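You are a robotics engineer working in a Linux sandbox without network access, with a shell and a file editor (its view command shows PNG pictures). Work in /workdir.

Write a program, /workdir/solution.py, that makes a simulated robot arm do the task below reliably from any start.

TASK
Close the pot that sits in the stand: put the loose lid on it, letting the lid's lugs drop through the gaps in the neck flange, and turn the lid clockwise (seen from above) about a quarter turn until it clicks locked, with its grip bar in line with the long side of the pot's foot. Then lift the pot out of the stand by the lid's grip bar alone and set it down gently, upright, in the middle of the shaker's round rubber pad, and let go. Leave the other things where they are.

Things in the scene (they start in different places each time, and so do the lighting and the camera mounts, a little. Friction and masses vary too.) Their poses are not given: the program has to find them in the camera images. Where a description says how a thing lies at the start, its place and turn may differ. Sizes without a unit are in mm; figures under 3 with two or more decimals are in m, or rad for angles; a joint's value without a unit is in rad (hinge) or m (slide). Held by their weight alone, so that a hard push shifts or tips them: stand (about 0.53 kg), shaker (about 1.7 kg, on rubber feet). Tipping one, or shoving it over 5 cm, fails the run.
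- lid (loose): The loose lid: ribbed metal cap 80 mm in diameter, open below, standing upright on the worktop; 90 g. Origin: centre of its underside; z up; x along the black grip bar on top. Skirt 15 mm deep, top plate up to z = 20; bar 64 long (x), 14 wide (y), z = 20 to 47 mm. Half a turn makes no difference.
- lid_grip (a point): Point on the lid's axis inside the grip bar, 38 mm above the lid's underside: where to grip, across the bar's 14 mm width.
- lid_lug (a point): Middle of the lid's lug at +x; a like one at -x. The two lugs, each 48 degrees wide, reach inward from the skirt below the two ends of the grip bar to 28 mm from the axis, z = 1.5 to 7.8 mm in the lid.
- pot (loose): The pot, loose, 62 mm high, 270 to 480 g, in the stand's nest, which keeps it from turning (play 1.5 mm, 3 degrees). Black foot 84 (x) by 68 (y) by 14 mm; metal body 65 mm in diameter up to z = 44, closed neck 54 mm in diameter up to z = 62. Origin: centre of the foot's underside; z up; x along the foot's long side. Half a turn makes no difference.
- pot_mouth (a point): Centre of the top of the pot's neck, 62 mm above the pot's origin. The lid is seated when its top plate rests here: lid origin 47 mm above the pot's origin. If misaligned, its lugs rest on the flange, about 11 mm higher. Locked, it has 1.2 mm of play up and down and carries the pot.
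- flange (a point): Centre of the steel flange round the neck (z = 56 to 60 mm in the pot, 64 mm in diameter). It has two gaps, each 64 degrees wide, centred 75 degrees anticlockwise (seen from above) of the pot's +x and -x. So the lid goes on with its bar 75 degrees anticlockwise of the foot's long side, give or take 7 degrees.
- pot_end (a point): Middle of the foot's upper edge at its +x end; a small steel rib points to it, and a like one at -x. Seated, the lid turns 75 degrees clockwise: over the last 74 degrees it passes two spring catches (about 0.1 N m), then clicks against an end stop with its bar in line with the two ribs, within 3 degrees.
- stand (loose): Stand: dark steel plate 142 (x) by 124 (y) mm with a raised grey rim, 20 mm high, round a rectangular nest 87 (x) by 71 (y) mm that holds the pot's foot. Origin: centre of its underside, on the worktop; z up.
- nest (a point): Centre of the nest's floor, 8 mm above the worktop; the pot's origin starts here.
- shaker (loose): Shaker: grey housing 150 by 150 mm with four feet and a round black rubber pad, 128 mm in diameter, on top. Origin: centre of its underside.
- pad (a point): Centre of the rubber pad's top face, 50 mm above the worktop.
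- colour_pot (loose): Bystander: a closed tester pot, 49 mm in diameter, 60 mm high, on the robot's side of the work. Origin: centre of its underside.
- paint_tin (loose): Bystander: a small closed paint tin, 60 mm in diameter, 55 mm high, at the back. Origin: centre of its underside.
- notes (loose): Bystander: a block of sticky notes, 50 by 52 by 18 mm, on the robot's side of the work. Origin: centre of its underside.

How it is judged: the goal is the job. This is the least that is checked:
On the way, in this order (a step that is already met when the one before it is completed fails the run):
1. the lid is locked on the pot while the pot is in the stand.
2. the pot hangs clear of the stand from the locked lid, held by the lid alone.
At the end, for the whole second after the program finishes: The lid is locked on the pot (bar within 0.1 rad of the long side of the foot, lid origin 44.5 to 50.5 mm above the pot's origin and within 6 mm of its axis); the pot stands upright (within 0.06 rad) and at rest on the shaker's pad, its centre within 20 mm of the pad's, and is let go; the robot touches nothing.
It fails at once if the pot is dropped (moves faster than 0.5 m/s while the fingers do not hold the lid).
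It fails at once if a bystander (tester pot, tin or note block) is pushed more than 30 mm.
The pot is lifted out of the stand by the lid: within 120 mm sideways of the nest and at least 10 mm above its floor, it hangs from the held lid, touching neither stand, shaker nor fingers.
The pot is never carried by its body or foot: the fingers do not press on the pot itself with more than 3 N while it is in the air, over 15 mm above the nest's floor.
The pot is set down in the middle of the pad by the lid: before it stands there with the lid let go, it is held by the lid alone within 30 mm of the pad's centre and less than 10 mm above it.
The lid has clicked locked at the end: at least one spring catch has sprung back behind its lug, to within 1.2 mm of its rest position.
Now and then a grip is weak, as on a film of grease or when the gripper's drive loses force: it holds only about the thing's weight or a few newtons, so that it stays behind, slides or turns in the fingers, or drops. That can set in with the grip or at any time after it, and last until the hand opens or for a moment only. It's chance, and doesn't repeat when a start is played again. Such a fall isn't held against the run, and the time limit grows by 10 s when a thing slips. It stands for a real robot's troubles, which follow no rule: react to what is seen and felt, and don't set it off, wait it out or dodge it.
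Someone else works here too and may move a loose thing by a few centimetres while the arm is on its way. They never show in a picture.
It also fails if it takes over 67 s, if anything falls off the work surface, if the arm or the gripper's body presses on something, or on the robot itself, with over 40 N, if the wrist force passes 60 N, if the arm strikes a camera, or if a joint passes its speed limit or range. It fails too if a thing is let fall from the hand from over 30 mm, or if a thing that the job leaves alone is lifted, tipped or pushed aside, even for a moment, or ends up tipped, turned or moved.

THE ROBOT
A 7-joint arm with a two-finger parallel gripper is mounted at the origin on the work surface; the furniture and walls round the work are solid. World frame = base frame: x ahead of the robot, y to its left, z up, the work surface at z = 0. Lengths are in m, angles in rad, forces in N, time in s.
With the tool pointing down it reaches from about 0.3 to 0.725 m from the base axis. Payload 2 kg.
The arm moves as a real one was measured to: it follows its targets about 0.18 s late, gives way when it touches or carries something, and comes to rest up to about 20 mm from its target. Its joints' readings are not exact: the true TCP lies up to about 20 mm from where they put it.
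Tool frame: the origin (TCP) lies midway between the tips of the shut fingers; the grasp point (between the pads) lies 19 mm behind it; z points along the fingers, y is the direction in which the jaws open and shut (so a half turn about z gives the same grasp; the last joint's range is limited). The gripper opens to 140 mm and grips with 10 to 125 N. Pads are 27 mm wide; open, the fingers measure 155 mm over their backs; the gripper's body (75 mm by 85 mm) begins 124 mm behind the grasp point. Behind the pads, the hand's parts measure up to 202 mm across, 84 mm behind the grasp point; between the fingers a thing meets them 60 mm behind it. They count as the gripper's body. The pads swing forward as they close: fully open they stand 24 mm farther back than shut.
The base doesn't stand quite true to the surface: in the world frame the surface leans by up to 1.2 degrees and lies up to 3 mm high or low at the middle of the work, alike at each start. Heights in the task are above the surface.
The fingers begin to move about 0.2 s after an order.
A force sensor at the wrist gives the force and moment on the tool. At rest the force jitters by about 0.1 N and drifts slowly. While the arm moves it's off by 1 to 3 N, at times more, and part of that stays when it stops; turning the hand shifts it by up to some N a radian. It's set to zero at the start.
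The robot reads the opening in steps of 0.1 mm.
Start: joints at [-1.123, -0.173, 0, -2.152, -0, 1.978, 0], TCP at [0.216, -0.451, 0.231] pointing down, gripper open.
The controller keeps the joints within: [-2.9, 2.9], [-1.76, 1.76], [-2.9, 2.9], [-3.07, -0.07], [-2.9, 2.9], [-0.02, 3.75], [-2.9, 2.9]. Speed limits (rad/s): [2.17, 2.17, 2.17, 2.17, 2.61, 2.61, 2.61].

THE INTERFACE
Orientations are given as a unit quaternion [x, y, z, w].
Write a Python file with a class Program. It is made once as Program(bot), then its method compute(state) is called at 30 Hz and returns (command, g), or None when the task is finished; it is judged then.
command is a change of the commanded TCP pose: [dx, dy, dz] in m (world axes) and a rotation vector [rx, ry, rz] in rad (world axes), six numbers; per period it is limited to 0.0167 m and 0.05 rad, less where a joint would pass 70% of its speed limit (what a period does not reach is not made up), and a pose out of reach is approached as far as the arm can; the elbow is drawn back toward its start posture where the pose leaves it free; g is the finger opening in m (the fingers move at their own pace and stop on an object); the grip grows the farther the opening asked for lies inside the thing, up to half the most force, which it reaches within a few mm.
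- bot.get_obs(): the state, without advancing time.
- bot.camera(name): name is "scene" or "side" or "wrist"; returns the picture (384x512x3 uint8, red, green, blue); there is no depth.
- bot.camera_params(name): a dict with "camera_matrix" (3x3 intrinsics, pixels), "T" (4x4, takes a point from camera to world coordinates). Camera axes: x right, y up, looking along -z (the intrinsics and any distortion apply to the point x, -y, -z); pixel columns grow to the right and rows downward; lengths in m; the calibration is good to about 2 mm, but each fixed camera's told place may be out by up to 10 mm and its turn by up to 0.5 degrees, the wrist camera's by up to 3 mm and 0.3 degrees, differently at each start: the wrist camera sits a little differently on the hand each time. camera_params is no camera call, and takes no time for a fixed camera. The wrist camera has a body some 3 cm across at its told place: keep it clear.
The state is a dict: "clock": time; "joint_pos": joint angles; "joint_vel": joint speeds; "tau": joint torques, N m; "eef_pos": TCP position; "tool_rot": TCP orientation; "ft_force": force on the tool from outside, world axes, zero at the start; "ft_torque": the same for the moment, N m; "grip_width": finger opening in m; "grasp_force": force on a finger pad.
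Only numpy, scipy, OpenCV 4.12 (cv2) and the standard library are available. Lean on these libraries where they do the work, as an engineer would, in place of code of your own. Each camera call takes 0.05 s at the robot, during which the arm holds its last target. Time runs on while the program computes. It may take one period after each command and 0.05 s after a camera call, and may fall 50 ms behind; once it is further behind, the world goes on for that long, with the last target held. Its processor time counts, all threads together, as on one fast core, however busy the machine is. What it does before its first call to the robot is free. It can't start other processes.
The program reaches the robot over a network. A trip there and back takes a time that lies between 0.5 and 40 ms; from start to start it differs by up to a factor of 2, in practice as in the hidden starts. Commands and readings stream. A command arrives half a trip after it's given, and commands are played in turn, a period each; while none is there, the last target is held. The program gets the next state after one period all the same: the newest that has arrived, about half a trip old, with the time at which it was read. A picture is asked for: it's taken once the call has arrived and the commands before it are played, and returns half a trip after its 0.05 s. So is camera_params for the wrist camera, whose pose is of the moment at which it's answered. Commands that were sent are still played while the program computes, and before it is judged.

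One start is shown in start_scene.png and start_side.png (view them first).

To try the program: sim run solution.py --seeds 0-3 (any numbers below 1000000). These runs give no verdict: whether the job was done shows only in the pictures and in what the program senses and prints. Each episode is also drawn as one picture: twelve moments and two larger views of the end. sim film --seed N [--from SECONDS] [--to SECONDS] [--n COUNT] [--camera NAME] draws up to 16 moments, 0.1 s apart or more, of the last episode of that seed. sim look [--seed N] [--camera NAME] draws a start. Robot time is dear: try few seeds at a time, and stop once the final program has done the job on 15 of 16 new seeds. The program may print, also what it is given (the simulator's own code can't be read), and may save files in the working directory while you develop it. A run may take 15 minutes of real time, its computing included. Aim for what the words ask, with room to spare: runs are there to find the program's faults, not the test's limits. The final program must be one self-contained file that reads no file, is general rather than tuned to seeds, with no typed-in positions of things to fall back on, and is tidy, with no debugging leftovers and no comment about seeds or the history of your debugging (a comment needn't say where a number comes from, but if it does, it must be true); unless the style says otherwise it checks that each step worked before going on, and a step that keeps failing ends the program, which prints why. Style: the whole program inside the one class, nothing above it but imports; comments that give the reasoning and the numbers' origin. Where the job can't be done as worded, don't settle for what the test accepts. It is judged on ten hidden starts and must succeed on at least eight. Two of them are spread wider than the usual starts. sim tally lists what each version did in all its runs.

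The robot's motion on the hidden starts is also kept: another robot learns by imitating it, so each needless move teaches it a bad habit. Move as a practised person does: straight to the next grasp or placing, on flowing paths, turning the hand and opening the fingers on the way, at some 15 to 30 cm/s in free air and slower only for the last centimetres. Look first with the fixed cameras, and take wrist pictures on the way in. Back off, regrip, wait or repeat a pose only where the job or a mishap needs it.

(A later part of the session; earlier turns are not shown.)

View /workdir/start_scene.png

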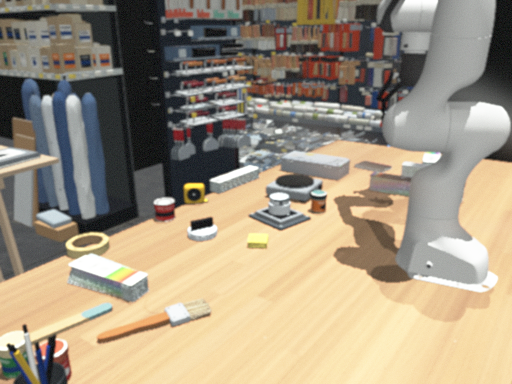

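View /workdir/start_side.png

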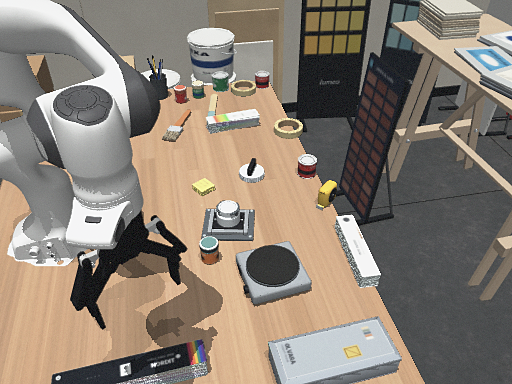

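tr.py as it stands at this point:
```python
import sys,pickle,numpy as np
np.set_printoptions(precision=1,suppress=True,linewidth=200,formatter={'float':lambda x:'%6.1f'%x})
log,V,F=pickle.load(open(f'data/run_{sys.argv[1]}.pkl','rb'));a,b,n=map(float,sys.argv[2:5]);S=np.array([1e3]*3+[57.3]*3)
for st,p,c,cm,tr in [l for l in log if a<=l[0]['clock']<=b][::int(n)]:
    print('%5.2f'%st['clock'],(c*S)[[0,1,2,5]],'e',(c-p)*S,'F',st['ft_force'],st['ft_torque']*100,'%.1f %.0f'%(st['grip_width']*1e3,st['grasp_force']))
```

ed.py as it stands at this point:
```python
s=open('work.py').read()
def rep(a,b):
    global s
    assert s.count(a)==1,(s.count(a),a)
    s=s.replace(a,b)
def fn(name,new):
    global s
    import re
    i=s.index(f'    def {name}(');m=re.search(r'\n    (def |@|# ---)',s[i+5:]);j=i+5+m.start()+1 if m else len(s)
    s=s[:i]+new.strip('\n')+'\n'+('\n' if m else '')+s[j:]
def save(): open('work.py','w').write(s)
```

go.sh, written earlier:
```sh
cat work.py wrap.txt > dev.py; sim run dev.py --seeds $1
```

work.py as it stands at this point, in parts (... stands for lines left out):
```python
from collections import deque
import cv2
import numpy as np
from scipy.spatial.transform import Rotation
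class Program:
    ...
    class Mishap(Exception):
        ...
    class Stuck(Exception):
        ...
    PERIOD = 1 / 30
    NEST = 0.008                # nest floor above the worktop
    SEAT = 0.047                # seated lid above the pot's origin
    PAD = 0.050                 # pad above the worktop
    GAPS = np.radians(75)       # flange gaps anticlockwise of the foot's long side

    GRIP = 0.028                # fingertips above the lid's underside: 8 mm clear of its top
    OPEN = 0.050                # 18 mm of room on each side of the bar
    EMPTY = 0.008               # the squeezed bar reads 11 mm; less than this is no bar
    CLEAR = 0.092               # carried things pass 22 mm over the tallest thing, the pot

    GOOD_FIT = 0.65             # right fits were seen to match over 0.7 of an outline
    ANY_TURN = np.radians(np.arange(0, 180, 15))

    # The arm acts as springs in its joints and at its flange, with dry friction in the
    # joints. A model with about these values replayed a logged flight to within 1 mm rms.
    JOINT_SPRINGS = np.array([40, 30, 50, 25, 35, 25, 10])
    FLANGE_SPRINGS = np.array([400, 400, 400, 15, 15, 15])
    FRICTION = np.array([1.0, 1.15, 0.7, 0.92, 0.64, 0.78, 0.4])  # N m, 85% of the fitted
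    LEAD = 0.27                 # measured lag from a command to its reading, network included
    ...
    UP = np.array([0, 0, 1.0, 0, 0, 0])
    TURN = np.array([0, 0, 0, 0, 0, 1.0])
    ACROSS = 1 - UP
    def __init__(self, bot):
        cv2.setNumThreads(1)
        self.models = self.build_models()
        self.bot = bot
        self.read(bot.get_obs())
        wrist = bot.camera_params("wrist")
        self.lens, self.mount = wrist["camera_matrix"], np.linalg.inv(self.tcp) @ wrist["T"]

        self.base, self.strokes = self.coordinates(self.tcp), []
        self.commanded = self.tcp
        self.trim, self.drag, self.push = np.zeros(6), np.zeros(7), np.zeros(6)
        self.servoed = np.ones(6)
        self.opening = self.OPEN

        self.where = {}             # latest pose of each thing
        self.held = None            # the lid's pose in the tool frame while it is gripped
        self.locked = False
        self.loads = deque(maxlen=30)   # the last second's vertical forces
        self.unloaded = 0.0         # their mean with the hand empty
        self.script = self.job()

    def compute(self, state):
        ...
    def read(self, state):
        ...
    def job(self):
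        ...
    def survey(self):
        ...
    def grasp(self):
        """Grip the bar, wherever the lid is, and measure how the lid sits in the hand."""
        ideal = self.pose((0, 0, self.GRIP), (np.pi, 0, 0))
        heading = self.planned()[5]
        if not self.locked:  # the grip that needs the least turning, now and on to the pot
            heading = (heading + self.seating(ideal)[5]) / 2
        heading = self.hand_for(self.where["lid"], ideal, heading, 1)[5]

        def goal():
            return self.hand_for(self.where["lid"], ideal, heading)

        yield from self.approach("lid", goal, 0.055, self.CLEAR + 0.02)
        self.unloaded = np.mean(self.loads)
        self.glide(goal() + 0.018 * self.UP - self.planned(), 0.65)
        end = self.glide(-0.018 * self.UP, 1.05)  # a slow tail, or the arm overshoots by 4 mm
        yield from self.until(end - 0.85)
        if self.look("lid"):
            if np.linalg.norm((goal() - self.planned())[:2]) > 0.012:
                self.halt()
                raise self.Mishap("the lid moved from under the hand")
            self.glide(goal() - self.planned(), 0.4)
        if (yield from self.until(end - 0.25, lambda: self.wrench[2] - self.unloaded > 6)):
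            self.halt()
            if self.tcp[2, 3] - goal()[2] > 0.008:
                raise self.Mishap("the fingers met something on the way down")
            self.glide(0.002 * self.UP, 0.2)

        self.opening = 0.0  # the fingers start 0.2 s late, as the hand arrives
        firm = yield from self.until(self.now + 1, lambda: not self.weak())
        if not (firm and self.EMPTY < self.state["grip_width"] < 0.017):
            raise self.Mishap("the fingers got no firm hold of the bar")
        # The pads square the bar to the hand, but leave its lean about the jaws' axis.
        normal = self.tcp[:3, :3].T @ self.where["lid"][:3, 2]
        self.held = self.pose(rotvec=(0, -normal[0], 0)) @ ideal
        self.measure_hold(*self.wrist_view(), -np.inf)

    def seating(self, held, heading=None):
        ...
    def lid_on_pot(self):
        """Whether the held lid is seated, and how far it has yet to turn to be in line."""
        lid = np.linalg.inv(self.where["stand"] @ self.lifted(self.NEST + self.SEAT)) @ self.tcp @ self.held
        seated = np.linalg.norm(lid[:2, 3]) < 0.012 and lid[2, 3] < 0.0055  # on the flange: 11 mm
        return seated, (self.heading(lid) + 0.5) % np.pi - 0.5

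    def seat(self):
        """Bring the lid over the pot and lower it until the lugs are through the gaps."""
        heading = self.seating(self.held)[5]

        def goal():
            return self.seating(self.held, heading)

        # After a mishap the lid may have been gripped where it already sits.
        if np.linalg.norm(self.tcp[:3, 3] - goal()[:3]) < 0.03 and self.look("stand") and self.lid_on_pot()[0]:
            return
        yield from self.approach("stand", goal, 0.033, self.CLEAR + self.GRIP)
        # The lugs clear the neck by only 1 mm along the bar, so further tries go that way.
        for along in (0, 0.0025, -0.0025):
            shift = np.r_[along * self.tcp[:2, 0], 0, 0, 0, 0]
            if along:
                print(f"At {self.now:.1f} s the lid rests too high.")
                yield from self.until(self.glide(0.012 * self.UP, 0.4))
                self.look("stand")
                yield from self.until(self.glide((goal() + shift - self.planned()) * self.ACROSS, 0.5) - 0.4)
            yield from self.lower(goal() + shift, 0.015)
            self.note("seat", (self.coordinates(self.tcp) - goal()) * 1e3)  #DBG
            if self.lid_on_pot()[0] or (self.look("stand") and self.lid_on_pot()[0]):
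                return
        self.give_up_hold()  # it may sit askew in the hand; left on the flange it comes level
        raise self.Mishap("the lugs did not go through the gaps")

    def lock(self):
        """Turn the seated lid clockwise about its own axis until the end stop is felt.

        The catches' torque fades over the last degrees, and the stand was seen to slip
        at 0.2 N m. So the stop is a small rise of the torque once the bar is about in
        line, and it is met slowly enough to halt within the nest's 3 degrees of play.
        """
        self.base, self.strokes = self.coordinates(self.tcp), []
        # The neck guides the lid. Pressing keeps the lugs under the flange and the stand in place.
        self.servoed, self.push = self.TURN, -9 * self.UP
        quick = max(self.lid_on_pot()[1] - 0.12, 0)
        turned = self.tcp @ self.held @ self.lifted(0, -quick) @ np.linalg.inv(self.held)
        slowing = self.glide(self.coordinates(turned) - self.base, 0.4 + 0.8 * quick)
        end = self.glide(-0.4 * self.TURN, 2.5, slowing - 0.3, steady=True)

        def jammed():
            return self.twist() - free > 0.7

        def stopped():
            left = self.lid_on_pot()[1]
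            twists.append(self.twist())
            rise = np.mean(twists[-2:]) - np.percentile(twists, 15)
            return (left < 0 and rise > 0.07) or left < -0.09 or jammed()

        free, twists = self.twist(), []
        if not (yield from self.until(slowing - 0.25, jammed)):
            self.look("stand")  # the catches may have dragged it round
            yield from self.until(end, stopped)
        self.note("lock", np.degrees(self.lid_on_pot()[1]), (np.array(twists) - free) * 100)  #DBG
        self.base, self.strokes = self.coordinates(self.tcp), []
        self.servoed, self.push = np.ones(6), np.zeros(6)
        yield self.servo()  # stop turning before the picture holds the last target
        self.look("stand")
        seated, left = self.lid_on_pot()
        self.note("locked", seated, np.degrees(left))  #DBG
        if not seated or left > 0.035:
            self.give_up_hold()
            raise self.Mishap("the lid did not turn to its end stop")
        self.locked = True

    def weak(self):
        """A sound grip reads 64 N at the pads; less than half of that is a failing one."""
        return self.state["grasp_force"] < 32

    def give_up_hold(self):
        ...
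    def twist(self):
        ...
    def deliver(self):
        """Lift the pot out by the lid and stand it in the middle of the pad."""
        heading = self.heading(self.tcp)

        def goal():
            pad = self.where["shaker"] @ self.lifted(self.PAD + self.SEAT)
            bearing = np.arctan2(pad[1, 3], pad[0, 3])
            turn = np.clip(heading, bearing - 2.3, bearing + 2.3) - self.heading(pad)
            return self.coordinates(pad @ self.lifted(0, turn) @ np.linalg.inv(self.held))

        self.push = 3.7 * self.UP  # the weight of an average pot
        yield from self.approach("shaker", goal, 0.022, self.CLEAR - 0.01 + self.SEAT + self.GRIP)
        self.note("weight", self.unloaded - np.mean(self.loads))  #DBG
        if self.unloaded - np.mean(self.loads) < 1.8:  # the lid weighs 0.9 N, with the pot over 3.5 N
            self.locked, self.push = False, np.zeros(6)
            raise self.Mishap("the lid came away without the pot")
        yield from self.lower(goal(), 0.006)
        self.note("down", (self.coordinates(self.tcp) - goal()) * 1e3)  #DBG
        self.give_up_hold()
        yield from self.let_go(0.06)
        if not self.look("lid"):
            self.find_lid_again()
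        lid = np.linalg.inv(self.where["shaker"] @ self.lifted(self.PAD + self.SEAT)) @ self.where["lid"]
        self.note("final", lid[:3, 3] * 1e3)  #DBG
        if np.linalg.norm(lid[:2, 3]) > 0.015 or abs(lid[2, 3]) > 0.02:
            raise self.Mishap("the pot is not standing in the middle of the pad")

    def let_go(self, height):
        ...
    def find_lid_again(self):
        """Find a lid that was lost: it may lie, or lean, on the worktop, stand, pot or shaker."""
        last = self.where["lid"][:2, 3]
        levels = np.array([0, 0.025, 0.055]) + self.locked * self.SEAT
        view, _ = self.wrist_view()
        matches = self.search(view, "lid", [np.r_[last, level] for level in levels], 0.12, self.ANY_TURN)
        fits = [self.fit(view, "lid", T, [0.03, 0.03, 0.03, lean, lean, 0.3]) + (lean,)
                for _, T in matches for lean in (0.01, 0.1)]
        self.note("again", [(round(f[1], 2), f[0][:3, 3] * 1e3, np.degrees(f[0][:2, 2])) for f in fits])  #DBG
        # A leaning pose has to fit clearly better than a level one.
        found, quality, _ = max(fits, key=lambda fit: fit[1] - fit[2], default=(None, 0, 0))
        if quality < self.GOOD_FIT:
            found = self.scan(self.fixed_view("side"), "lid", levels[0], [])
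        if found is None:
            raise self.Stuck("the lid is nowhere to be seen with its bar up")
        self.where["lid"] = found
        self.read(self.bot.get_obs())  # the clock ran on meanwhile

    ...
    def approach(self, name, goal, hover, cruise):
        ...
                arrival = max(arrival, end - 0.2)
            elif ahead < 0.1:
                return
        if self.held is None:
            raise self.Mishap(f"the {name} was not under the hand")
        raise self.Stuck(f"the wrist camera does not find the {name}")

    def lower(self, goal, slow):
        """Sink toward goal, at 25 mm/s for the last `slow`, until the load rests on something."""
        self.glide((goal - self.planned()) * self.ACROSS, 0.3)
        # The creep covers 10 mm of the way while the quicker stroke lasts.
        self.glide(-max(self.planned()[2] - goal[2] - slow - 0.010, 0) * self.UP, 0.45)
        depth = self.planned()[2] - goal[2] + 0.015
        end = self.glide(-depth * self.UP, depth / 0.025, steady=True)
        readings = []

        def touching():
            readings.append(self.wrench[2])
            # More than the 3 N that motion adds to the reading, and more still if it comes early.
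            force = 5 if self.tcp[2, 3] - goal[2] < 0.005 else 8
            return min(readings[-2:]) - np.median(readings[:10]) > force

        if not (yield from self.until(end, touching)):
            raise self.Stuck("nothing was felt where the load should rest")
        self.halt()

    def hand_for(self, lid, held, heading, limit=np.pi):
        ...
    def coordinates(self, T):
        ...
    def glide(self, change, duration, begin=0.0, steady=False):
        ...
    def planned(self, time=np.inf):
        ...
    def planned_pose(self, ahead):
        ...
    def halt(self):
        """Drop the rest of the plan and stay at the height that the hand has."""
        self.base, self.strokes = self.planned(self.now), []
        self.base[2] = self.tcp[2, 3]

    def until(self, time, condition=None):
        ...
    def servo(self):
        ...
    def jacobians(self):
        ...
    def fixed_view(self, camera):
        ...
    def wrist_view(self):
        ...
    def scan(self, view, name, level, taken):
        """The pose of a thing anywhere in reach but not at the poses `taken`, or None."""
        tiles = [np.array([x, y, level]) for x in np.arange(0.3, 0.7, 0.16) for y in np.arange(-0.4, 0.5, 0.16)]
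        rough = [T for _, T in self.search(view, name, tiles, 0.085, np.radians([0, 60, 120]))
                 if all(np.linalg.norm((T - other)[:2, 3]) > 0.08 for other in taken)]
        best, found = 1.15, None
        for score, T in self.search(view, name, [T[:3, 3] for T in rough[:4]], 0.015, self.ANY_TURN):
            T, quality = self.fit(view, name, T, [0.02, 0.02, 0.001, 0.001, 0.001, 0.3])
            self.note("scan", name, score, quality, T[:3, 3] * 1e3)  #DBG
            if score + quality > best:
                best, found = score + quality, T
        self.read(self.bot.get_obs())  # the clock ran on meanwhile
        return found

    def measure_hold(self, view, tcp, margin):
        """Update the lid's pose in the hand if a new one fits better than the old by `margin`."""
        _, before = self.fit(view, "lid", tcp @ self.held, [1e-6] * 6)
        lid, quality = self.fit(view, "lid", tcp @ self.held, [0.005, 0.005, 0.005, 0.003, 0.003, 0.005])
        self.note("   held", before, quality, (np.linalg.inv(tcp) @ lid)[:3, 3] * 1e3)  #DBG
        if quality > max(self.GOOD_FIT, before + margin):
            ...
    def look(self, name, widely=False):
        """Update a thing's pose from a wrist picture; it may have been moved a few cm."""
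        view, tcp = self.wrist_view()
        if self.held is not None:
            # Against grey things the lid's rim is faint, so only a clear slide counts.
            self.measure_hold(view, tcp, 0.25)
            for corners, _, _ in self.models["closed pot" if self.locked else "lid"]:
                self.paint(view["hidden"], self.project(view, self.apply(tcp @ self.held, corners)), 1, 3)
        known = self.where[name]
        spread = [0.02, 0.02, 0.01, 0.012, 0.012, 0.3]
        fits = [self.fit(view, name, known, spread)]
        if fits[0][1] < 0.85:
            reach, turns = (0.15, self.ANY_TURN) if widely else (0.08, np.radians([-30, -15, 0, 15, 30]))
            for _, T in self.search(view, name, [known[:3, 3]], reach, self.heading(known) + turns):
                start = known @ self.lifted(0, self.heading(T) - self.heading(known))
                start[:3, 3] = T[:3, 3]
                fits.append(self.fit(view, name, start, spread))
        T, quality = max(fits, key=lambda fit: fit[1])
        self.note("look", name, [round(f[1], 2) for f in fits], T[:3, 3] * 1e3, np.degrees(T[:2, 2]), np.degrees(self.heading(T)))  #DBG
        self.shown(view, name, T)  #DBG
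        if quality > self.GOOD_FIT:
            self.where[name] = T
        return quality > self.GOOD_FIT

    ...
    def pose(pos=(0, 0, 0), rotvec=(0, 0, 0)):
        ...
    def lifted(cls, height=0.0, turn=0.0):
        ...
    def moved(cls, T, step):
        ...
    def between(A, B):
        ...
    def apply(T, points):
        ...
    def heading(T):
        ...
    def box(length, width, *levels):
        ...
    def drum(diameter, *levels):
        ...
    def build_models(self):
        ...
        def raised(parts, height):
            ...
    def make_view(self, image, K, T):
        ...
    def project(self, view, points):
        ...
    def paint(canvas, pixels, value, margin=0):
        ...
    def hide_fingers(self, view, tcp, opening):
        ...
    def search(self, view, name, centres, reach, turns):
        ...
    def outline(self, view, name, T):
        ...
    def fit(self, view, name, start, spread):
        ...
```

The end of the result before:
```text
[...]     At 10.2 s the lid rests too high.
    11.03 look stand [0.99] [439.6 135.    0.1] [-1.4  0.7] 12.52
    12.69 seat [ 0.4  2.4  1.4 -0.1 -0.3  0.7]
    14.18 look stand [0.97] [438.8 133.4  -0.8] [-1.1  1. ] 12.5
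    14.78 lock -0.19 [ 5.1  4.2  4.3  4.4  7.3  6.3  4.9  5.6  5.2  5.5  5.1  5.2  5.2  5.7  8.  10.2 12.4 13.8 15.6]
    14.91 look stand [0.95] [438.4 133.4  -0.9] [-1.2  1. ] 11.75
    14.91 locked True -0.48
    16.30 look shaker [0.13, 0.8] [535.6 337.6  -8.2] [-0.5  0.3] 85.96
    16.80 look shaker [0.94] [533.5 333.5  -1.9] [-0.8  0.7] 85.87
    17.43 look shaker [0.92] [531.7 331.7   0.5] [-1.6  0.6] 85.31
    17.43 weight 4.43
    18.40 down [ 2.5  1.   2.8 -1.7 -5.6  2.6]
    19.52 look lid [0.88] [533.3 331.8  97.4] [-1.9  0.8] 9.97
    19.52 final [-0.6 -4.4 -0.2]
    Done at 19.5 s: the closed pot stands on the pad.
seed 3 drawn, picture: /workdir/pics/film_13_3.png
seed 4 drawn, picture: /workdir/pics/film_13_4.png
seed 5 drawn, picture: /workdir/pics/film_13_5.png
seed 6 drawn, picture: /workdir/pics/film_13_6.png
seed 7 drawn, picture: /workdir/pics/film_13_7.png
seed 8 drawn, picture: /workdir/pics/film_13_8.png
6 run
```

```bash
cd /workdir; export OMP_NUM_THREADS=1; cat > t4.py <<'E'
import pickle,sys,numpy as np,cv2
from work import Program
np.set_printoptions(precision=1,suppress=True,linewidth=200)
p=Program.__new__(Program);p.models=p.build_models()
for tag in sys.argv[1:]:
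    log,V,F=pickle.load(open(f'data/run_{tag}.pkl','rb'));FS=[f for f in F if f[1]=='stand'];S=FS[1][2];print(tag,S[:3,3]*1e3)
    for i,(im,K,T,t,w,held,mount) in enumerate(V[:FS[2][0]+1]):
        if K[0,0]>400: continue
        v=p.make_view(im,K,T);tcp=T@np.linalg.inv(mount);p.hide_fingers(v,tcp,w)
        if held is not None:
            for c,_,_ in p.models['lid']: p.paint(v['hidden'],p.project(v,p.apply(tcp@held,c)),1,3)
        X=S
        for _ in range(3): X,q=p.fit(v,'stand',X,[.02,.02,.02,.05,.05,.3])
        if q>.8:
            pts=p.dbg[-1];print('   %.1f q%.2f n%d neck%d yaw%.0f'%(t,q,len(pts),(pts[:,2]>.06).sum(),np.degrees(p.heading(tcp))),np.degrees(X[:2,2]),(X@p.lifted(.07))[:3,3]*1e3)
E
python3 t4.py 6033 3316 9573 5266 2138 2274 6767 6909 3075; python3 tr.py 2274 9.3 10.6 2;python3 tr.py 3075 9.1 10.3 2; python3 tr.py 6909 13.8 15.8 2
```

```text
6033 [585.7 256.9   3.4]
   13.0 q0.99 n134 neck0 yaw35 [-1.5  0.7] [584.  257.5  73. ]
   13.5 q0.97 n234 neck0 yaw50 [-3.6 -0.5] [581.3 256.4  72.9]
   13.8 q0.98 n286 neck0 yaw52 [-2.7  0.6] [582.1 258.   72.3]
3316 [ 434.2 -263.1    3.4]
   3.7 q0.98 n293 neck0 yaw-24 [-3.5  3.4] [ 428.3 -272.7   64.5]
   4.1 q1.00 n59 neck0 yaw-21 [-2.6  2.1] [ 426.5 -277.2   60.6]
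   8.7 q0.97 n479 neck66 yaw75 [-1.8  2. ] [ 432.8 -260.8   73.7]
   9.0 q0.96 n367 neck11 yaw90 [-1.   2.2] [ 433.  -260.4   73.3]
   9.3 q0.98 n297 neck0 yaw94 [-0.2  2.5] [ 433.8 -258.9   73.7]
9573 [526.2  74.9   1.1]
   10.7 q0.97 n420 neck49 yaw40 [-2.   1.3] [524.   76.3  71. ]
   11.2 q0.99 n364 neck25 yaw54 [-1.8  1.6] [524.1  76.8  70.9]
   11.5 q0.99 n326 neck0 yaw56 [-1.2  1.3] [524.7  76.8  71.1]
5266 [ 564.3 -350.3    9.1]
   8.7 q0.95 n476 neck73 yaw60 [-1.4  2. ] [ 563.3 -347.8   79.8]
   9.1 q0.92 n392 neck25 yaw75 [-1.3  2.5] [ 562.7 -347.3   79. ]
   9.4 q0.97 n299 neck0 yaw78 [-0.9  1.5] [ 563.4 -347.6   79.1]
2138 [566.9 -47.6   1.9]
   4.2 q0.99 n553 neck91 yaw51 [-2.3  0.8] [565.6 -46.7  73.3]
   4.7 q1.00 n270 neck0 yaw59 [-1.5  4.6] [565.8 -42.9  73.5]
   5.0 q0.99 n152 neck0 yaw59 [-2.1  5.4] [564.3 -41.1  74.7]
   5.6 q0.97 n99 neck0 yaw59 [-1.5  1.5] [570.2 -51.6  61. ]
   6.7 q1.00 n57 neck0 yaw60 [-1.4  1.9] [568.8 -49.1  65.6]
   8.3 q0.97 n615 neck95 yaw57 [-2.2  1. ] [564.5 -45.8  72.6]
   8.7 q0.99 n355 neck30 yaw56 [-1.8  1.7] [564.6 -45.5  71.8]
   9.0 q1.00 n276 neck0 yaw55 [-1.5  1.2] [564.3 -46.4  71.4]
2274 [479.1 218.6  -1.1]
   8.6 q1.00 n65 neck4 yaw65 [-2.4  1.9] [476.  221.3  67.2]
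   9.0 q0.98 n261 neck0 yaw66 [-1.8  0.6] [476.9 219.3  68.2]
   9.3 q0.99 n294 neck0 yaw65 [-1.9  0.7] [476.5 219.8  67.6]
6767 [516.8 319.2   2.2]
   8.4 q0.99 n122 neck0 yaw57 [-2.  -0.9] [514.3 318.3  69.3]
   8.8 q0.99 n259 neck0 yaw67 [-2.   0.7] [514.3 320.   71.3]
   9.1 q0.99 n314 neck0 yaw68 [-2.2  1.1] [514.2 320.7  71.2]
6909 [491.9 283.7   1.2]
   9.2 q0.96 n164 neck0 yaw47 [-1.5  0.7] [489.9 284.1  70.1]
   9.6 q0.99 n253 neck0 yaw61 [-2.7  0.3] [488.7 284.1  70.1]
   9.9 q1.00 n283 neck0 yaw62 [-1.9  0.5] [489.3 284.6  70. ]
3075 [439.8 134.5   0.3]
   8.3 q0.92 n50 neck8 yaw90 [-1.9  1.5] [436.9 136.2  67.9]
   8.8 q1.00 n167 neck0 yaw89 [-1.8 -0.1] [437.6 134.4  69.7]
   9.1 q1.00 n268 neck0 yaw88 [-1.7  0.6] [437.7 135.2  69.8]
 9.32 [ 474.4  219.6  116.2   65.0] e [  -1.0   -1.2   -0.3   -0.2   -0.0    0.1] F [   0.6   -0.4   -0.2] [ -15.7  -16.0    2.8] 11.2 64
 9.38 [ 476.6  217.1  115.3   64.8] e [  -0.3   -2.5   -0.6   -0.2    0.1   -0.0] F [   0.5   -0.5   -1.0] [ -16.4  -18.9    1.1] 11.2 64
 9.45 [ 477.8  215.7  114.4   64.7] e [   0.1   -3.2   -0.9   -0.2    0.3   -0.0] F [   0.7   -0.4   -0.8] [ -12.8  -21.3    2.1] 11.2 64
 9.52 [ 478.4  215.3  113.9   64.5] e [   0.7   -3.6   -0.9   -0.2    0.3   -0.1] F [   0.2   -1.3   -0.5] [ -18.5  -13.6    2.2] 11.2 64
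 9.58 [ 478.7  216.0  113.1   64.4] e [   1.2   -2.9   -1.3   -0.2    0.2   -0.1] F [   0.0   -0.6   -0.2] [ -10.8  -14.5    1.6] 11.2 64
 9.65 [ 478.5  217.1  111.0   64.4] e [   1.1   -1.8   -1.0   -0.2    0.0   -0.1] F [   0.7   -0.6    0.1] [  -9.1  -13.3    1.4] 11.2 64
 9.72 [ 477.8  218.2  108.0   64.4] e [   0.5   -0.7   -0.8   -0.3   -0.1   -0.1] F [   0.8   -0.1   -0.6] [  -7.5   -9.9    1.6] 11.2 64
 9.78 [ 476.8  219.2  104.5   64.4] e [  -0.2    0.1   -0.7   -0.3   -0.0   -0.0] F [   0.6   -1.1   -0.5] [  -5.8   -8.9    1.8] 11.2 64
 9.85 [ 476.1  219.7  101.0   64.4] e [  -0.8    0.5   -0.6   -0.2    0.0    0.0] F [  -0.0   -0.4   -0.5] [  -5.7   -6.0    1.9] 11.2 64
 9.92 [ 475.6  219.8   97.7   64.4] e [  -1.1    0.5   -0.5   -0.2    0.1    0.0] F [  -0.0    0.1   -1.1] [  -7.9   -8.4    2.4] 11.2 64
 9.98 [ 475.3  219.6   95.0   64.4] e [  -1.3    0.2   -0.3   -0.2    0.2    0.0] F [   0.1   -0.4   -1.0] [  -8.0   -8.7    2.1] 11.2 64
10.05 [ 476.1  219.5   94.2   64.4] e [  -0.5    0.1    0.7   -0.1    0.1   -0.0] F [  -0.7   -0.6    3.2] [   0.8   15.1    4.8] 11.2 65
10.12 [ 477.1  219.7   94.1   64.4] e [   0.5    0.3    2.4   -0.0   -0.0   -0.1] F [   0.0   -0.3    1.7] [  -0.9    5.2    3.7] 11.2 64
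10.18 [ 477.6  219.8   93.7   64.3] e [   1.0    0.4    3.6    0.0   -0.1   -0.1] F [  -0.2   -0.3    3.2] [  -0.4   15.6    4.6] 11.2 65
10.25 [ 478.0  220.1   93.0   64.4] e [   1.4    0.7    4.6    0.1   -0.2   -0.1] F [  -1.1   -1.3    6.8] [  -8.7   52.8    7.2] 11.2 65
10.32 [ 478.3  220.2   93.0   64.4] e [   1.7    0.8    6.3    0.1   -0.3   -0.1] F [  -1.0   -0.9    6.9] [  -7.4   53.6    6.3] 11.2 65
10.38 [ 478.3  220.2   93.0   64.4] e [   1.7    0.8    7.9    0.1   -0.3   -0.0] F [  -1.3   -0.9    8.1] [  -2.7   66.3    5.5] 11.2 65
10.53 [ 478.5  220.3   92.8   64.4] e [   1.9    0.9   -0.1    0.0   -0.3   -0.0] F [  -2.3   -1.0   12.8] [  -6.5  117.7    6.1] 11.2 66
10.60 [ 478.5  220.3   92.8   64.4] e [   1.9    0.9   -0.2    0.0   -0.3   -0.0] F [  -2.5   -1.2   13.7] [ -12.1  124.9    6.6] 11.2 66
 9.12 [ 430.8  131.9  112.7   88.1] e [  -3.4   -2.2    1.6   -0.2   -0.1   -0.1] F [   1.2   -0.2   -0.8] [  -8.4  -16.5    0.6] 11.2 64
 9.19 [ 432.4  132.9  111.8   88.0] e [  -2.9   -2.0    0.9   -0.2    0.0   -0.0] F [   0.6    0.9   -1.3] [  -6.8  -18.0   -0.0] 11.2 64
 9.26 [ 433.5  133.7  111.1   87.9] e [  -2.3   -1.1   -0.0   -0.1    0.2    0.0] F [   0.4    1.4   -1.1] [  -5.0  -16.5    0.2] 11.2 64
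 9.32 [ 434.6  134.1  110.5   87.8] e [  -1.7   -0.4   -1.1   -0.1    0.2   -0.0] F [   0.8    1.1   -0.2] [  -4.3  -14.5   -0.5] 11.2 64
 9.39 [ 436.1  134.1  109.4   87.6] e [  -0.4   -0.2   -1.7   -0.1    0.1   -0.0] F [   1.2    0.7   -0.2] [  -7.7  -16.0    0.1] 11.2 64
 9.46 [ 437.5  133.9  107.3   87.5] e [   0.8   -0.2   -1.5   -0.1   -0.0   -0.0] F [   0.3    1.0   -0.8] [  -7.6  -18.3   -0.9] 11.2 64
 9.53 [ 437.8  133.8  104.4   87.5] e [   1.1   -0.4   -1.3   -0.1   -0.1   -0.1] F [  -0.1    1.5   -0.8] [  -7.5  -16.2   -0.3] 11.2 64
 9.59 [ 437.4  133.7  101.3   87.4] e [   0.8   -0.6   -1.0   -0.1   -0.0   -0.1] F [   0.8    1.3   -0.5] [  -6.8  -13.9   -0.4] 11.2 64
 9.66 [ 436.6  133.8   98.2   87.4] e [   0.2   -0.7   -0.6   -0.1    0.1   -0.1] F [   0.3    0.5   -0.6] [  -6.2  -12.4    0.2] 11.2 64
 9.72 [ 435.9  134.0   95.6   87.4] e [  -0.5   -0.6   -0.2   -0.1    0.1   -0.1] F [   0.2    0.7   -0.5] [  -5.3  -10.5    0.0] 11.2 64
 9.79 [ 435.5  134.1   93.6   87.5] e [  -0.9   -0.4    0.2   -0.1    0.1   -0.0] F [  -1.0   -0.7    7.5] [ -30.0   41.7    3.8] 11.3 65
 9.86 [ 436.3  134.4   93.7   87.5] e [  -0.0   -0.2    2.0   -0.0   -0.0   -0.0] F [   0.2    0.5    2.1] [  -3.8    8.1    1.3] 11.2 64
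 9.93 [ 436.9  134.5   93.6   87.5] e [   0.6   -0.1    3.6   -0.0   -0.1   -0.0] F [  -0.3    0.7    4.1] [   2.2   28.8    2.7] 11.2 65
 9.99 [ 437.3  134.6   93.6   87.5] e [   1.0    0.0    5.2   -0.0   -0.2   -0.0] F [  -0.5    0.5    4.7] [   0.7   34.6    2.5] 11.2 65
10.06 [ 437.7  134.6   93.4   87.5] e [   1.4    0.1    6.7   -0.0   -0.3   -0.0] F [  -1.2    0.5    6.6] [   2.6   52.3    4.3] 11.2 65
10.22 [ 438.5  134.8   93.1   87.5] e [   2.2    0.3   -0.2    0.0   -0.5   -0.0] F [  -2.2    0.1   11.2] [   5.8   90.2    5.9] 11.3 65
10.29 [ 438.8  134.9   93.0   87.5] e [   2.5    0.3   -0.3    0.0   -0.6   -0.0] F [  -2.2    0.4   12.5] [   6.4   96.2    7.8] 11.3 65
13.91 [ 490.3  286.4   78.9  -14.5] e [  -0.1   -0.3    0.1   -0.0    0.0   -1.0] F [  -3.3   -1.3   10.0] [ -35.5  102.5   12.6] 12.8 34
13.97 [ 490.4  286.4   79.1  -14.5] e [  -0.0   -0.3    0.3   -0.0    0.0   -1.0] F [  -2.4   -1.4    3.9] [ -46.9   76.8    9.3] 12.8 30
14.04 [ 490.4  286.4   79.2  -14.5] e [   0.0   -0.3    0.4   -0.0   -0.0   -1.0] F [  -2.3   -1.3    3.5] [ -37.5   75.0    8.6] 12.8 30
14.11 [ 490.6  286.3   79.4  -14.2] e [   0.2   -0.3    0.6   -0.1   -0.1   -0.7] F [  -0.9   -0.5   -1.0] [ -15.1   33.8    1.1] 12.7 33
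14.18 [ 490.5  286.4   79.4  -13.9] e [   0.2   -0.3    0.6   -0.1   -0.1   -0.4] F [  -0.6   -0.2   -0.9] [  -0.1   14.4   -1.0] 12.7 33
14.24 [ 490.5  286.4   79.4  -13.6] e [   0.2   -0.3    0.6   -0.1   -0.1   -0.2] F [  -0.7    0.1   -0.8] [   9.5    6.5   -1.3] 12.7 33
14.31 [ 490.5  286.4   79.4  -13.5] e [   0.2   -0.3    0.6   -0.1   -0.1   -0.1] F [  -0.6    0.1   -0.9] [   9.2    5.9   -2.5] 12.7 33
14.38 [ 490.5  286.4   79.4  -13.5] e [   0.2   -0.3    0.6   -0.1   -0.1   -0.0] F [  -0.4   -0.1   -0.9] [   9.2    6.2   -2.0] 12.7 33
14.44 [ 490.5  286.4   79.4  -13.5] e [   0.2   -0.3    0.6   -0.1   -0.1   -0.0] F [  -0.5   -0.1   -0.9] [   9.6    5.9   -2.7] 12.7 33
14.51 [ 490.5  286.4   79.4  -13.5] e [   0.2   -0.3    0.6   -0.1   -0.1   -0.0] F [  -0.4   -0.0   -0.9] [   9.4    6.2   -2.0] 12.7 33
14.57 [ 490.5  286.4   79.4  -13.5] e [   0.2   -0.3    0.6   -0.1   -0.1   -0.0] F [  -0.6    0.0   -0.9] [   9.4    6.3   -3.0] 12.7 33
14.64 [ 490.5  286.4   79.4  -13.5] e [   0.2   -0.3    0.6   -0.1   -0.1   -0.0] F [  -0.5   -0.0   -0.9] [   8.6    5.9   -2.2] 12.7 33
14.71 [ 490.5  286.4   79.4  -13.5] e [   0.2   -0.3    0.6   -0.1   -0.1   -0.0] F [  -0.5   -0.2   -0.9] [   8.6    6.1   -2.2] 12.7 33
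14.78 [ 490.5  286.4   79.4  -13.5] e [   0.2   -0.3    0.0   -0.1   -0.1   -0.0] F [  -0.5   -0.0   -0.8] [   8.7    5.6   -2.7] 12.7 33
14.84 [ 490.5  286.4   79.4  -13.5] e [   0.2   -0.3   -0.0   -0.1   -0.1   -0.0] F [  -0.5   -0.1   -0.9] [   8.9    6.5   -2.1] 12.7 33
14.91 [ 490.5  286.4   79.4  -13.5] e [   0.2   -0.3   -0.0   -0.1   -0.1   -0.0] F [  -0.4   -0.1   -0.7] [   8.1    6.5   -2.3] 12.7 33
14.97 [ 490.5  286.4   79.4  -13.5] e [   0.2   -0.3    0.0   -0.1   -0.1   -0.0] F [  -0.5   -0.1   -0.8] [   8.5    6.1   -2.2] 12.7 33
15.04 [ 490.5  286.4   79.4  -13.5] e [   0.2   -0.3    0.0   -0.1   -0.1   -0.0] F [  -0.4   -0.2    0.3] [   3.5    4.6    0.4] 24.6 0
15.11 [ 490.6  286.4   79.5  -13.5] e [   0.2   -0.3    0.1   -0.1   -0.1   -0.0] F [  -0.5   -0.4   -0.3] [   1.1    8.3   -0.2] 41.3 0
15.18 [ 490.6  286.3   80.9  -13.5] e [   0.3   -0.3    0.1   -0.1   -0.0   -0.1] F [  -0.1    0.2   -1.7] [   2.8    7.8   -0.1] 49.8 0
15.24 [ 490.6  286.1   85.3  -13.6] e [   0.2   -0.6   -0.7   -0.2    0.1   -0.1] F [  -0.2   -0.0   -1.2] [   2.8    8.0   -0.3] 50.0 0
15.31 [ 491.0  286.0   92.7  -13.5] e [   0.6   -0.6   -1.4   -0.3    0.2   -0.1] F [   0.6   -0.3   -0.2] [   4.5    5.1    0.4] 50.0 0
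15.38 [ 491.7  286.1  102.5  -13.5] e [   1.3   -0.6   -1.7   -0.3    0.2   -0.0] F [   0.3    0.3   -0.2] [   5.6    4.1    0.4] 50.0 0
15.44 [ 492.4  286.2  113.6  -13.5] e [   2.0   -0.5   -1.7   -0.3    0.1   -0.0] F [   0.1    1.2   -0.4] [   6.0    2.3   -0.2] 50.0 0
15.51 [ 492.8  286.1  125.0  -13.5] e [   2.5   -0.6   -1.4   -0.3    0.0   -0.0] F [  -0.5    0.9    0.2] [   5.6    3.2    0.5] 50.0 0
15.57 [ 493.1  286.0  135.5  -13.5] e [   2.7   -0.7   -1.2   -0.3   -0.1   -0.0] F [  -1.1   -0.2    0.5] [   4.8    3.6    0.2] 50.0 0
15.64 [ 493.1  285.8  144.1  -13.5] e [   2.7   -0.9   -1.1   -0.2   -0.2   -0.0] F [  -0.3   -0.5    1.3] [   3.9    4.2   -0.0] 50.0 0
15.71 [ 493.0  285.6  149.7  -13.5] e [   2.6   -1.1   -1.2   -0.1   -0.4   -0.0] F [   0.6    0.5    0.9] [   3.3    4.4    0.6] 50.0 0
```

```bash
cd /workdir; export OMP_NUM_THREADS=1; python3 tr.py 2138 6.3 8.3 3 | cut -c1-40,85-; python3 - <<'E'
from ed import *
import ed
rep("    GOOD_FIT = 0.65","""    # Rotation vector of the worktop as the wrist camera reports it: its own lean, alike at
    # each start, plus the arm's error. The mean of clear views of the stand; fits refine it.
    LEAN = np.radians([-1.4, -1.8, 0])
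    GOOD_FIT = 0.65""")
rep("""                best, found = score + quality, T
""","""                best, found = score + quality, self.moved(T, np.r_[0, 0, 0, self.LEAN])
""")
rep("""self.fit(view, "lid", T, [0.03, 0.03, 0.03, lean, lean, 0.3]) + (lean,)
                for _, T in matches for""","""self.fit(view, "lid", T, [0.03, 0.03, 0.03, lean, lean, 0.3]) + (lean,)
                for T in starts for""")
rep("""0.12, self.ANY_TURN)
""","""0.12, self.ANY_TURN)
        starts = [self.moved(T, np.r_[0, 0, 0, self.LEAN]) for _, T in matches] + [self.where["lid"]]
""")
rep("0.01, 0.012, 0.012, 0.3]","0.01, 0.007, 0.007, 0.3]")
rep("less than half of that is a failing one","failing ones were seen at 11 and 33 N")
rep('"grasp_force"] < 32','"grasp_force"] < 50')
rep("lid[2, 3] < 0.0055 ","lid[2, 3] < 0.007 ")
i=ed.s.index("        # The lugs clear the neck by only");j=ed.s.index("        self.give_up_hold()  # it may")
ed.s=ed.s[:i]+'''        shift = np.zeros(6)
        for tries_left in (3, 2, 1, 0):
            yield from self.lower(goal() + shift, 0.015, 2.5)
            self.note("seat", (self.coordinates(self.tcp) - goal()) * 1e3)  #DBG
            if self.lid_on_pot()[0]:
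                return
            # Lean on it: that may push it home, and shows where it is caught if not.
            self.servoed, self.push = self.ACROSS, -7 * self.UP
            yield from self.until(self.now + 0.3)
            self.look("stand")
            pressed, off = self.wrench, self.tcp[:2, 3] - goal()[:2]
            if self.lid_on_pot()[0]:
                return
            self.halt()
            if tries_left:
                print(f"At {self.now:.1f} s the lid is caught on the neck.")
                yield from self.until(self.glide(0.005 * self.UP, 0.3) + 0.1)
                # The lid clears the neck by only 1 mm. It has to go toward the side that touched,
                # found from the moment about the lid, which is some 0.3 m below the sensor.
                force, moment = np.split(pressed - self.wrench, 2)
                side = np.array([-moment[1], moment[0]]) - 0.3 * force[:2]
                shift[:2] = off + 0.0018 * side / np.linalg.norm(side)
                self.note("side", force, side / force[2] * 1e3, shift * 1e3)  #DBG
'''+ed.s[j:]
rep("def lower(self, goal, slow):","def lower(self, goal, slow, force):")
rep("until the load rests on something","until `force` pushes back")
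rep("""            # More than the 3 N that motion adds to the reading, and more still if it comes early.
            force = 5 if self.tcp[2, 3] - goal[2] < 0.005 else 8
""","")
rep("self.lower(goal(), 0.006)","self.lower(goal(), 0.008, 5.5)  # until the pad bears even the heaviest pot")
rep('''        self.base[2] = self.tcp[2, 3]
''','''        self.base[2] = self.tcp[2, 3]
        self.servoed, self.push = np.ones(6), np.zeros(6)
''')
rep('''        self.base, self.strokes = self.coordinates(self.tcp), []
        self.servoed, self.push = np.ones(6), np.zeros(6)
''','''        self.halt()
        self.base = self.coordinates(self.tcp)
''')
fn('measure_hold','''
    def measure_hold(self, view, tcp, fresh=False):
        """Measure the lid's pose in the hand, after a `fresh` grip or in case it has slid."""
        _, before = self.fit(view, "lid", tcp @ self.held, [1e-6] * 6)
        lid, quality = self.fit(view, "lid", tcp @ self.held, [0.005, 0.005, 0.005, 0.003, 0.003, 0.005])
        self.note("   held", before, quality, (np.linalg.inv(tcp) @ lid)[:3, 3] * 1e3)  #DBG
        # Against grey things the rim is faint, so a slide counts only if it halves the misfit.
        if quality > self.GOOD_FIT and (fresh or 1 - quality < (1 - before) / 2):
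            self.held = np.linalg.inv(tcp) @ lid
''')
rep("*self.wrist_view(), -np.inf)","*self.wrist_view(), fresh=True)")
rep("            # Against grey things the lid's rim is faint, so only a clear slide counts.\n            self.measure_hold(view, tcp, 0.25)","            self.measure_hold(view, tcp)")
save()
E
sh go.sh 8-15 > o.txt; grep -v "look.*\(0\.9[0-9]*\|1\.0\)\] \[" o.txt | cut -c1-260
```

```text
 6.33 [ 586.6  210.5   25.0   59.8] e [ [   0.5    0.2    0.2] [  -0.8   -6.4    0.9] 50.0 0
 6.42 [ 587.3  209.7   25.4   59.8] e [ [   2.3    0.3    2.5] [  -9.3  -59.2   -4.1] 38.1 1
 6.53 [ 588.4  208.7   26.9   59.8] e [ [   1.3    1.6    3.3] [  19.5    4.4  -12.1] 13.4 12
 6.72 [ 587.8  209.0   27.2   59.6] e [ [   1.2    0.1    1.1] [  -8.3  -24.3    3.2] 11.3 64
 6.83 [ 587.7  209.0   27.1   59.6] e [ [   1.2    0.2    1.9] [  -8.1  -27.5    1.6] 11.3 64
 6.92 [ 587.8  209.0   27.4   59.6] e [ [   1.1    0.1   -0.9] [  -3.3   -6.5    1.0] 11.3 63
 7.03 [ 587.2  209.1   29.4   59.6] e [ [   0.6    0.3   -1.7] [  -0.5   -5.9    1.1] 11.3 63
 7.12 [ 586.6  208.4   36.7   59.6] e [ [   0.9   -0.4   -2.8] [  -1.9   -6.0    1.2] 11.3 63
 7.22 [ 587.3  208.3   49.5   59.6] e [ [   0.3   -0.2   -1.8] [  -0.2   -8.7    0.8] 11.3 63
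 7.33 [ 588.1  208.5   65.8   59.6] e [ [   2.0    0.8   -0.4] [   4.9  -10.5    1.1] 11.3 63
 7.42 [ 588.2  206.9   82.9   59.5] e [ [   1.3    2.1   -0.4] [  16.7  -14.2    1.3] 11.3 63
 7.53 [ 587.3  200.4   98.4   59.5] e [ [   0.9    1.0   -0.0] [  11.2   -7.0    1.3] 11.3 63
 7.62 [ 586.9  188.8  110.8   59.3] e [ [   1.0    1.5    0.6] [   8.2  -10.6    1.5] 11.3 63
 7.72 [ 585.9  173.5  117.4   59.1] e [ [   1.4    0.9    0.6] [   7.5  -11.7    0.9] 11.3 63
 7.83 [ 582.6  154.6  118.7   58.9] e [ [   0.9    0.3   -0.7] [   3.6   -7.9    1.1] 11.3 63
 7.92 [ 579.4  133.1  118.4   58.6] e [ [   0.9    2.1   -1.2] [   0.4   -9.5    0.6] 11.3 63
 8.03 [ 576.3  109.9  118.0   58.2] e [ [   0.7    0.8   -0.3] [  -2.8  -13.1    0.4] 13.5 10
 8.12 [ 572.7   85.9  117.7   57.9] e [ [   1.1   -0.3   -1.4] [  -6.2  -12.6    0.8] 10.9 68
seed 8: ran (23.52 s, 0.42 s of it while the program computed)
  peaks (forces smoothed over 0.04 s; joint_speed as a share of its limit): {'wrist_N': 12.67, 'joint_speed': 0.49}; upsets: ['lid was moved 16 mm at 3.3 s']
  printed:
    tag 3075
    0.03 scan shaker 0.78 0.5 [ 248.  -496.7    0.1]
    6.05    held 0.15 0.93 [ 1.3  2.  25.2]
    9.89 seat [-0.3 -0.6 14.3 -1.8  1.1  0.6]
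    At 10.3 s the lid is caught on the neck.
    10.99 side [ 0.2 -0.3  5.8] [21.3  7. ] [ 3. -0.  0.  0.  0.  0.]
    11.56 seat [ 2.4 -0.7 14.3 -0.9 -2.2  1.4]
    At 12.0 s the lid is caught on the neck.
    12.66 side [ 0.9 -0.6  6.2] [-10.4  22.7] [2.4 1.3 0.  0.  0.  0. ]
    13.22 seat [ 2.4  1.7 13.1  0.  -0.4 -0.4]
    At 13.6 s the lid is caught on the neck.
    14.32 side [-1.1 -0.4  7.5] [-45.4   1.3] [0.3 1.7 0.  0.  0.  0. ]
    15.32 seat [ 0.9  1.6  0.6 -0.7 -0.8  1.1]
    17.41 lock -0.17 [ 2.8  3.8  3.5  3.9  6.1  5.5  4.3  4.   3.4  3.7  3.   2.9  3.3  5.   7.2 10.9 14.4 17.2 19.6]
    17.53 locked True -0.98
    18.93 look shaker [0.12, 0.8] [536.3 337.1  -3.4] [-1.8  1.5] 85.5
    19.76 weight 3.88
    20.89 down [ 0.7 -0.2  2.1 -2.5 -3.7 -0.6]
    22.02 final [-1.7 -3.2 -0.1]
    Done at 22.0 s: the closed pot stands on the pad.
seed 9: ran (20.41 s, 0.41 s of it while the program computed)
  peaks (forces smoothed over 0.04 s; joint_speed as a share of its limit): {'wrist_N': 11.51, 'joint_speed': 0.49}; upsets: ['lid was moved 22 mm at 2.4 s']
  printed:
    tag 3964
    0.02 scan shaker 0.89 0.7 [ 515.2 -322.    -0.3]
    7.84 look stand [0.3] [531.7 222.2 -12.8] [-2.   1.2] 20.77
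    10.41 seat [ 0.2  1.1 -1.1  1.1 -0.9  3.2]
    12.65 lock -1.33 [3.1 2.2 1.2 1.  3.4 1.5 1.9 1.5 1.  0.8 1.  0.9 0.4 0.1 0.9 1.  1.7 1.4 1.8 3.2 5.  6.  6.8 9. ]
    12.77 locked True -2.36
    16.64 weight 4.71
    17.77 down [ 1.4  0.1  0.1 -0.2 -4.   3.5]
    18.89 look lid [0.88] [ 522.4 -345.5  101.3] [-2.3  1.2] 9.7
    18.89 final [-1.6 -0.6 -3. ]
    Done at 18.9 s: the closed pot stands on the pad.
seed 10: ran (20.64 s, 0.41 s of it while the program computed)
  peaks (forces smoothed over 0.04 s; joint_speed as a share of its limit): {'wrist_N': 13.2, 'joint_speed': 0.49}
  printed:
    tag 0271
    0.03 scan shaker 0.77 0.5 [ 213.2 -474.1   -0. ]
    5.43    held 0.29 0.95 [-1.4  3.4 26.5]
    10.28 seat [ 0.3  0.9  0.2  1.6 -1.3  0.7]
    12.38 lock -0.11 [ 3.7  3.2  2.9  3.9  5.1  3.4  2.6  3.7  3.6  3.3  3.5  2.6  3.5  4.3  4.2  4.4  8.  12.7 16.5]
    12.51 locked True -1.16
    15.93 look shaker [0.25, 0.8] [ 493.7 -350.1    5.7] [-1.7  1.4] 99.06
    16.49 look shaker [0.81, 0.81] [ 492.1 -348.7    6.6] [-1.6  1.3] 99.03
    16.82 look shaker [0.83, 0.83] [ 491.4 -349.3    5.1] [-1.4  1.2] 99.1
    16.82 weight 4.17
    18.02 down [ 1.6 -0.9  0.2  0.8 -4.4  1.4]
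    19.15 final [-3.  -0.4 -2.3]
    Done at 19.1 s: the closed pot stands on the pad.
seed 11: ran (19.26 s, 0.41 s of it while the program computed)
  peaks (forces smoothed over 0.04 s; joint_speed as a share of its limit): {'wrist_N': 10.57, 'joint_speed': 0.5}
  printed:
    tag 2553
    0.02 scan shaker 0.82 0.57 [ 219.9 -485.1   -0. ]
    0.21 scan stand 0.83 0.44 [ 528.4 -484.4   -0. ]
    0.21 scan stand 0.83 0.44 [ 528.4 -484.4   -0. ]
    5.13    held 0.68 0.96 [ 0.7 -0.1 25.4]
    8.21 seat [ 0.4 -0.6 13.4  1.2 -0.7  0.9]
    At 8.6 s the lid is caught on the neck.
    9.28 side [ 0.3 -0.4  4.5] [22.9 15.5] [ 2.3 -0.2  0.   0.   0.   0. ]
    10.32 seat [ 2.7 -0.1  0.2  1.1  0.9 -1.8]
    12.50 lock -0.2 [ 3.   2.3  2.3  2.4  4.7  2.4  1.7  2.6  2.6  1.8  3.2  2.2  2.3  3.2  5.1  6.   8.9 14.3 16.8 18.1 20.1 18.9]
    12.61 locked True -1.53
    14.76 look shaker [0.24, 0.88] [490.8 212.3  -0.5] [-1.8  1.2] 168.51
    15.52 weight 4.13
    16.68 down [ 1.2 -0.   1.8 -1.5 -4.5  3.9]
    17.79 look lid [0.89] [491.4 208.3  96.4] [-2.1  0.9] -24.91
    17.79 final [-3.1  1.1  1.1]
    Done at 17.8 s: the closed pot stands on the pad.
seed 12: ran (25.37 s, 0.49 s of it while the program computed)
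  peaks (forces smoothed over 0.04 s; joint_speed as a share of its limit): {'wrist_N': 18.9, 'joint_speed': 0.47}
  printed:
    tag 7139
    0.02 scan shaker 0.78 0.55 [ 241.7 -482.8    0.1]
    0.37 scan lid 0.71 0.55 [ 239.7 -444.4    0. ]
    5.10    held 0.47 0.93 [-0.4  1.6 27.3]
    At 6.1 s the grip weakened during the lift.
    7.21 again [(0.97, array([460.9, -72.9,   2.2]), array([-1.8,  1.2])), (0.99, array([460.9, -72.8,   2.2]), array([-1.7,  0.3])), (0.97, array([460.9, -72.9,   2.3]), array([-1.8,  1.2])), (1.0, array([460.9, -72.8,   1.9]), array([-1.7,  0.1])), (0.47, ar
    9.78    held 0.41 0.93 [-0.1  1.6 27.7]
    13.12 look stand [0.17, 0.0] [594.1 281.5   4.1] [-1.7  1.5] 164.63
    15.12 seat [ 0.6  0.2 11.5  0.6  0.2 -1.5]
    17.64 lock -0.4 [ 1.6  0.9  0.8  1.7  3.1  0.4 -0.2  0.7  1.9  1.   1.3  1.6  1.5  1.4  3.3  3.5  4.   3.6  4.2  8.7 10.4]
    17.76 locked True -1.53
    20.77 look shaker [0.1, 0.86] [ 461.  -244.2    6.6] [-2.   1.4] 168.17
    21.57 weight 3.99
    22.80 down [ 0.7 -0.4  0.5 -1.1 -3.5 -0.3]
    23.91 final [-0.4  2.4 -1.5]
    Done at 23.9 s: the closed pot stands on the pad.
seed 13: ran (20.1 s, 0.37 s of it while the program computed)
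  peaks (forces smoothed over 0.04 s; joint_speed as a share of its limit): {'wrist_N': 11.8, 'joint_speed': 0.48}; upsets: ['lid was moved 32 mm at 2.5 s']
  printed:
    tag 2969
    0.03 scan shaker 0.82 0.55 [ 242.2 -482.6    0.1]
    5.62    held 0.47 0.97 [-1.5 -0.5 26.2]
    10.40 seat [ 0.4  1.1  0.4  0.8 -2.  -2.1]
    12.70 lock -1.91 [ 1.9  0.3  1.3  1.1  3.8  1.9  0.6  1.5  0.7  0.4 -0.   0.5 -0.1  0.7 -0.1 -0.1  0.2  0.5  0.  -0.   1.   1.2  4.3  7.6 10.5]
    12.83 locked True -3.04
    16.38 weight 3.79
    17.48 down [ 1.3 -0.1  1.1  1.3 -3.8  1.7]
    18.61 final [-1.3  1.4 -1.1]
    Done at 18.6 s: the closed pot stands on the pad.
seed 14: ran (21.62 s, 0.38 s of it while the program computed)
  peaks (forces smoothed over 0.04 s; joint_speed as a share of its limit): {'wrist_N': 10.29, 'joint_speed': 0.49}
  printed:
    tag 8241
    0.19 scan stand 0.81 0.44 [ 527.  -487.3    0.2]
    3.36 look lid [0.12, 0.0] [494.2  61.3   1.4] [-1.8  1.4] 27.39
    6.04    held 0.76 0.97 [-0.3  0.5 27.5]
    8.49    held 0.66 0.84 [ 0.5  0.6 31.6]
    10.36 seat [-0.3  0.6  2.   2.8  1.6 -2. ]
    12.84 lock -3.89 [ 8.2  7.2  7.7  7.4 10.7  8.6  7.8  8.   7.8  7.1  7.9  8.1  8.3  8.6  8.7  7.8  8.6  8.7  8.   7.6  7.7  8.6  9.9 11.2 11.5 10.8 11.  11.  11.  14.7 24.1]
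    12.95 locked True -4.18
    17.89 weight 5.06
    19.02 down [ 1.6 -0.6  2.4 -1.1 -3.5 -0.5]
    20.14 look lid [0.86] [597.9 322.8 101.2] [-2.4  1.4] 11.49
    20.14 final [-2.  -2.3  2. ]
    Done at 20.1 s: the closed pot stands on the pad.
seed 15: ran (23.49 s, 0.52 s of it while the program computed)
  peaks (forces smoothed over 0.04 s; joint_speed as a share of its limit): {'wrist_N': 10.48, 'joint_speed': 0.5}
  printed:
    tag 7955
    0.03 scan shaker 0.79 0.49 [ 211.7 -486.    -0. ]
    0.38 scan lid 0.72 0.54 [ 244.8 -438.9   -0. ]
    2.01 look lid [0.26, 0.83] [ 496.2 -355.2    0.7] [-1.9  1.3] 112.51
    2.47 look lid [0.87] [ 493.5 -354.6    6. ] [-1.8  1.5] 109.52
    4.46    held 0.14 0.9 [-1.4  4.3 25.2]
    At 6.4 s the lid slipped out of the fingers.
    7.52 again [(0.99, array([ 519.3, -224.7,    3. ]), array([-1.8,  1.5])), (1.0, array([ 519.5, -224.9,    3. ]), array([-3.2,  2.5])), (1.0, array([ 519.3, -224.7,    3.2]), array([-1.8,  1.5])), (1.0, array([ 519.4, -224.8,    3.1]), array([-3.2,  2.4])),
    10.44    held 0.22 0.95 [ 0.2  4.2 25.3]
    14.49 seat [ 0.2  1.5  0.1  2.5 -0.3  2.2]
    15.99    held 0.57 0.71 [ 2.4  4.3 25.4]
    16.66 lock -0.16 [ 2.1  0.8  0.6  1.5  4.3  2.2  1.8  1.8  0.4  1.2  0.3  1.2  1.1  1.5  5.9  9.  11.8 15.7 17.9 18.9 17.2]
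    16.78 locked True -1.45
    18.98 look shaker [0.24, 0.88] [521.1 291.5   3. ] [-1.7  1.6] 84.84
    19.73 weight 5.58
    20.87 down [ 1.7 -0.6  2.6 -4.8 -6.8  0.7]
    22.00 look lid [0.84, 0.83] [522.5 290.4  99.8] [-2.5  1.7] -25.29
    22.00 final [-3.  -3.6  1.9]
    Done at 22.0 s: the closed pot stands on the pad.
seed 8 drawn, picture: /workdir/pics/film_21_8.png
seed 9 drawn, picture: /workdir/pics/film_21_9.png
seed 10 drawn, picture: /workdir/pics/film_21_10.png
seed 11 drawn, picture: /workdir/pics/film_21_11.png
seed 12 drawn, picture: /workdir/pics/film_21_12.png
seed 13 drawn, picture: /workdir/pics/film_21_13.png
seed 14 drawn, picture: /workdir/pics/film_21_14.png
seed 15 drawn, picture: /workdir/pics/film_21_15.png
8 run
```

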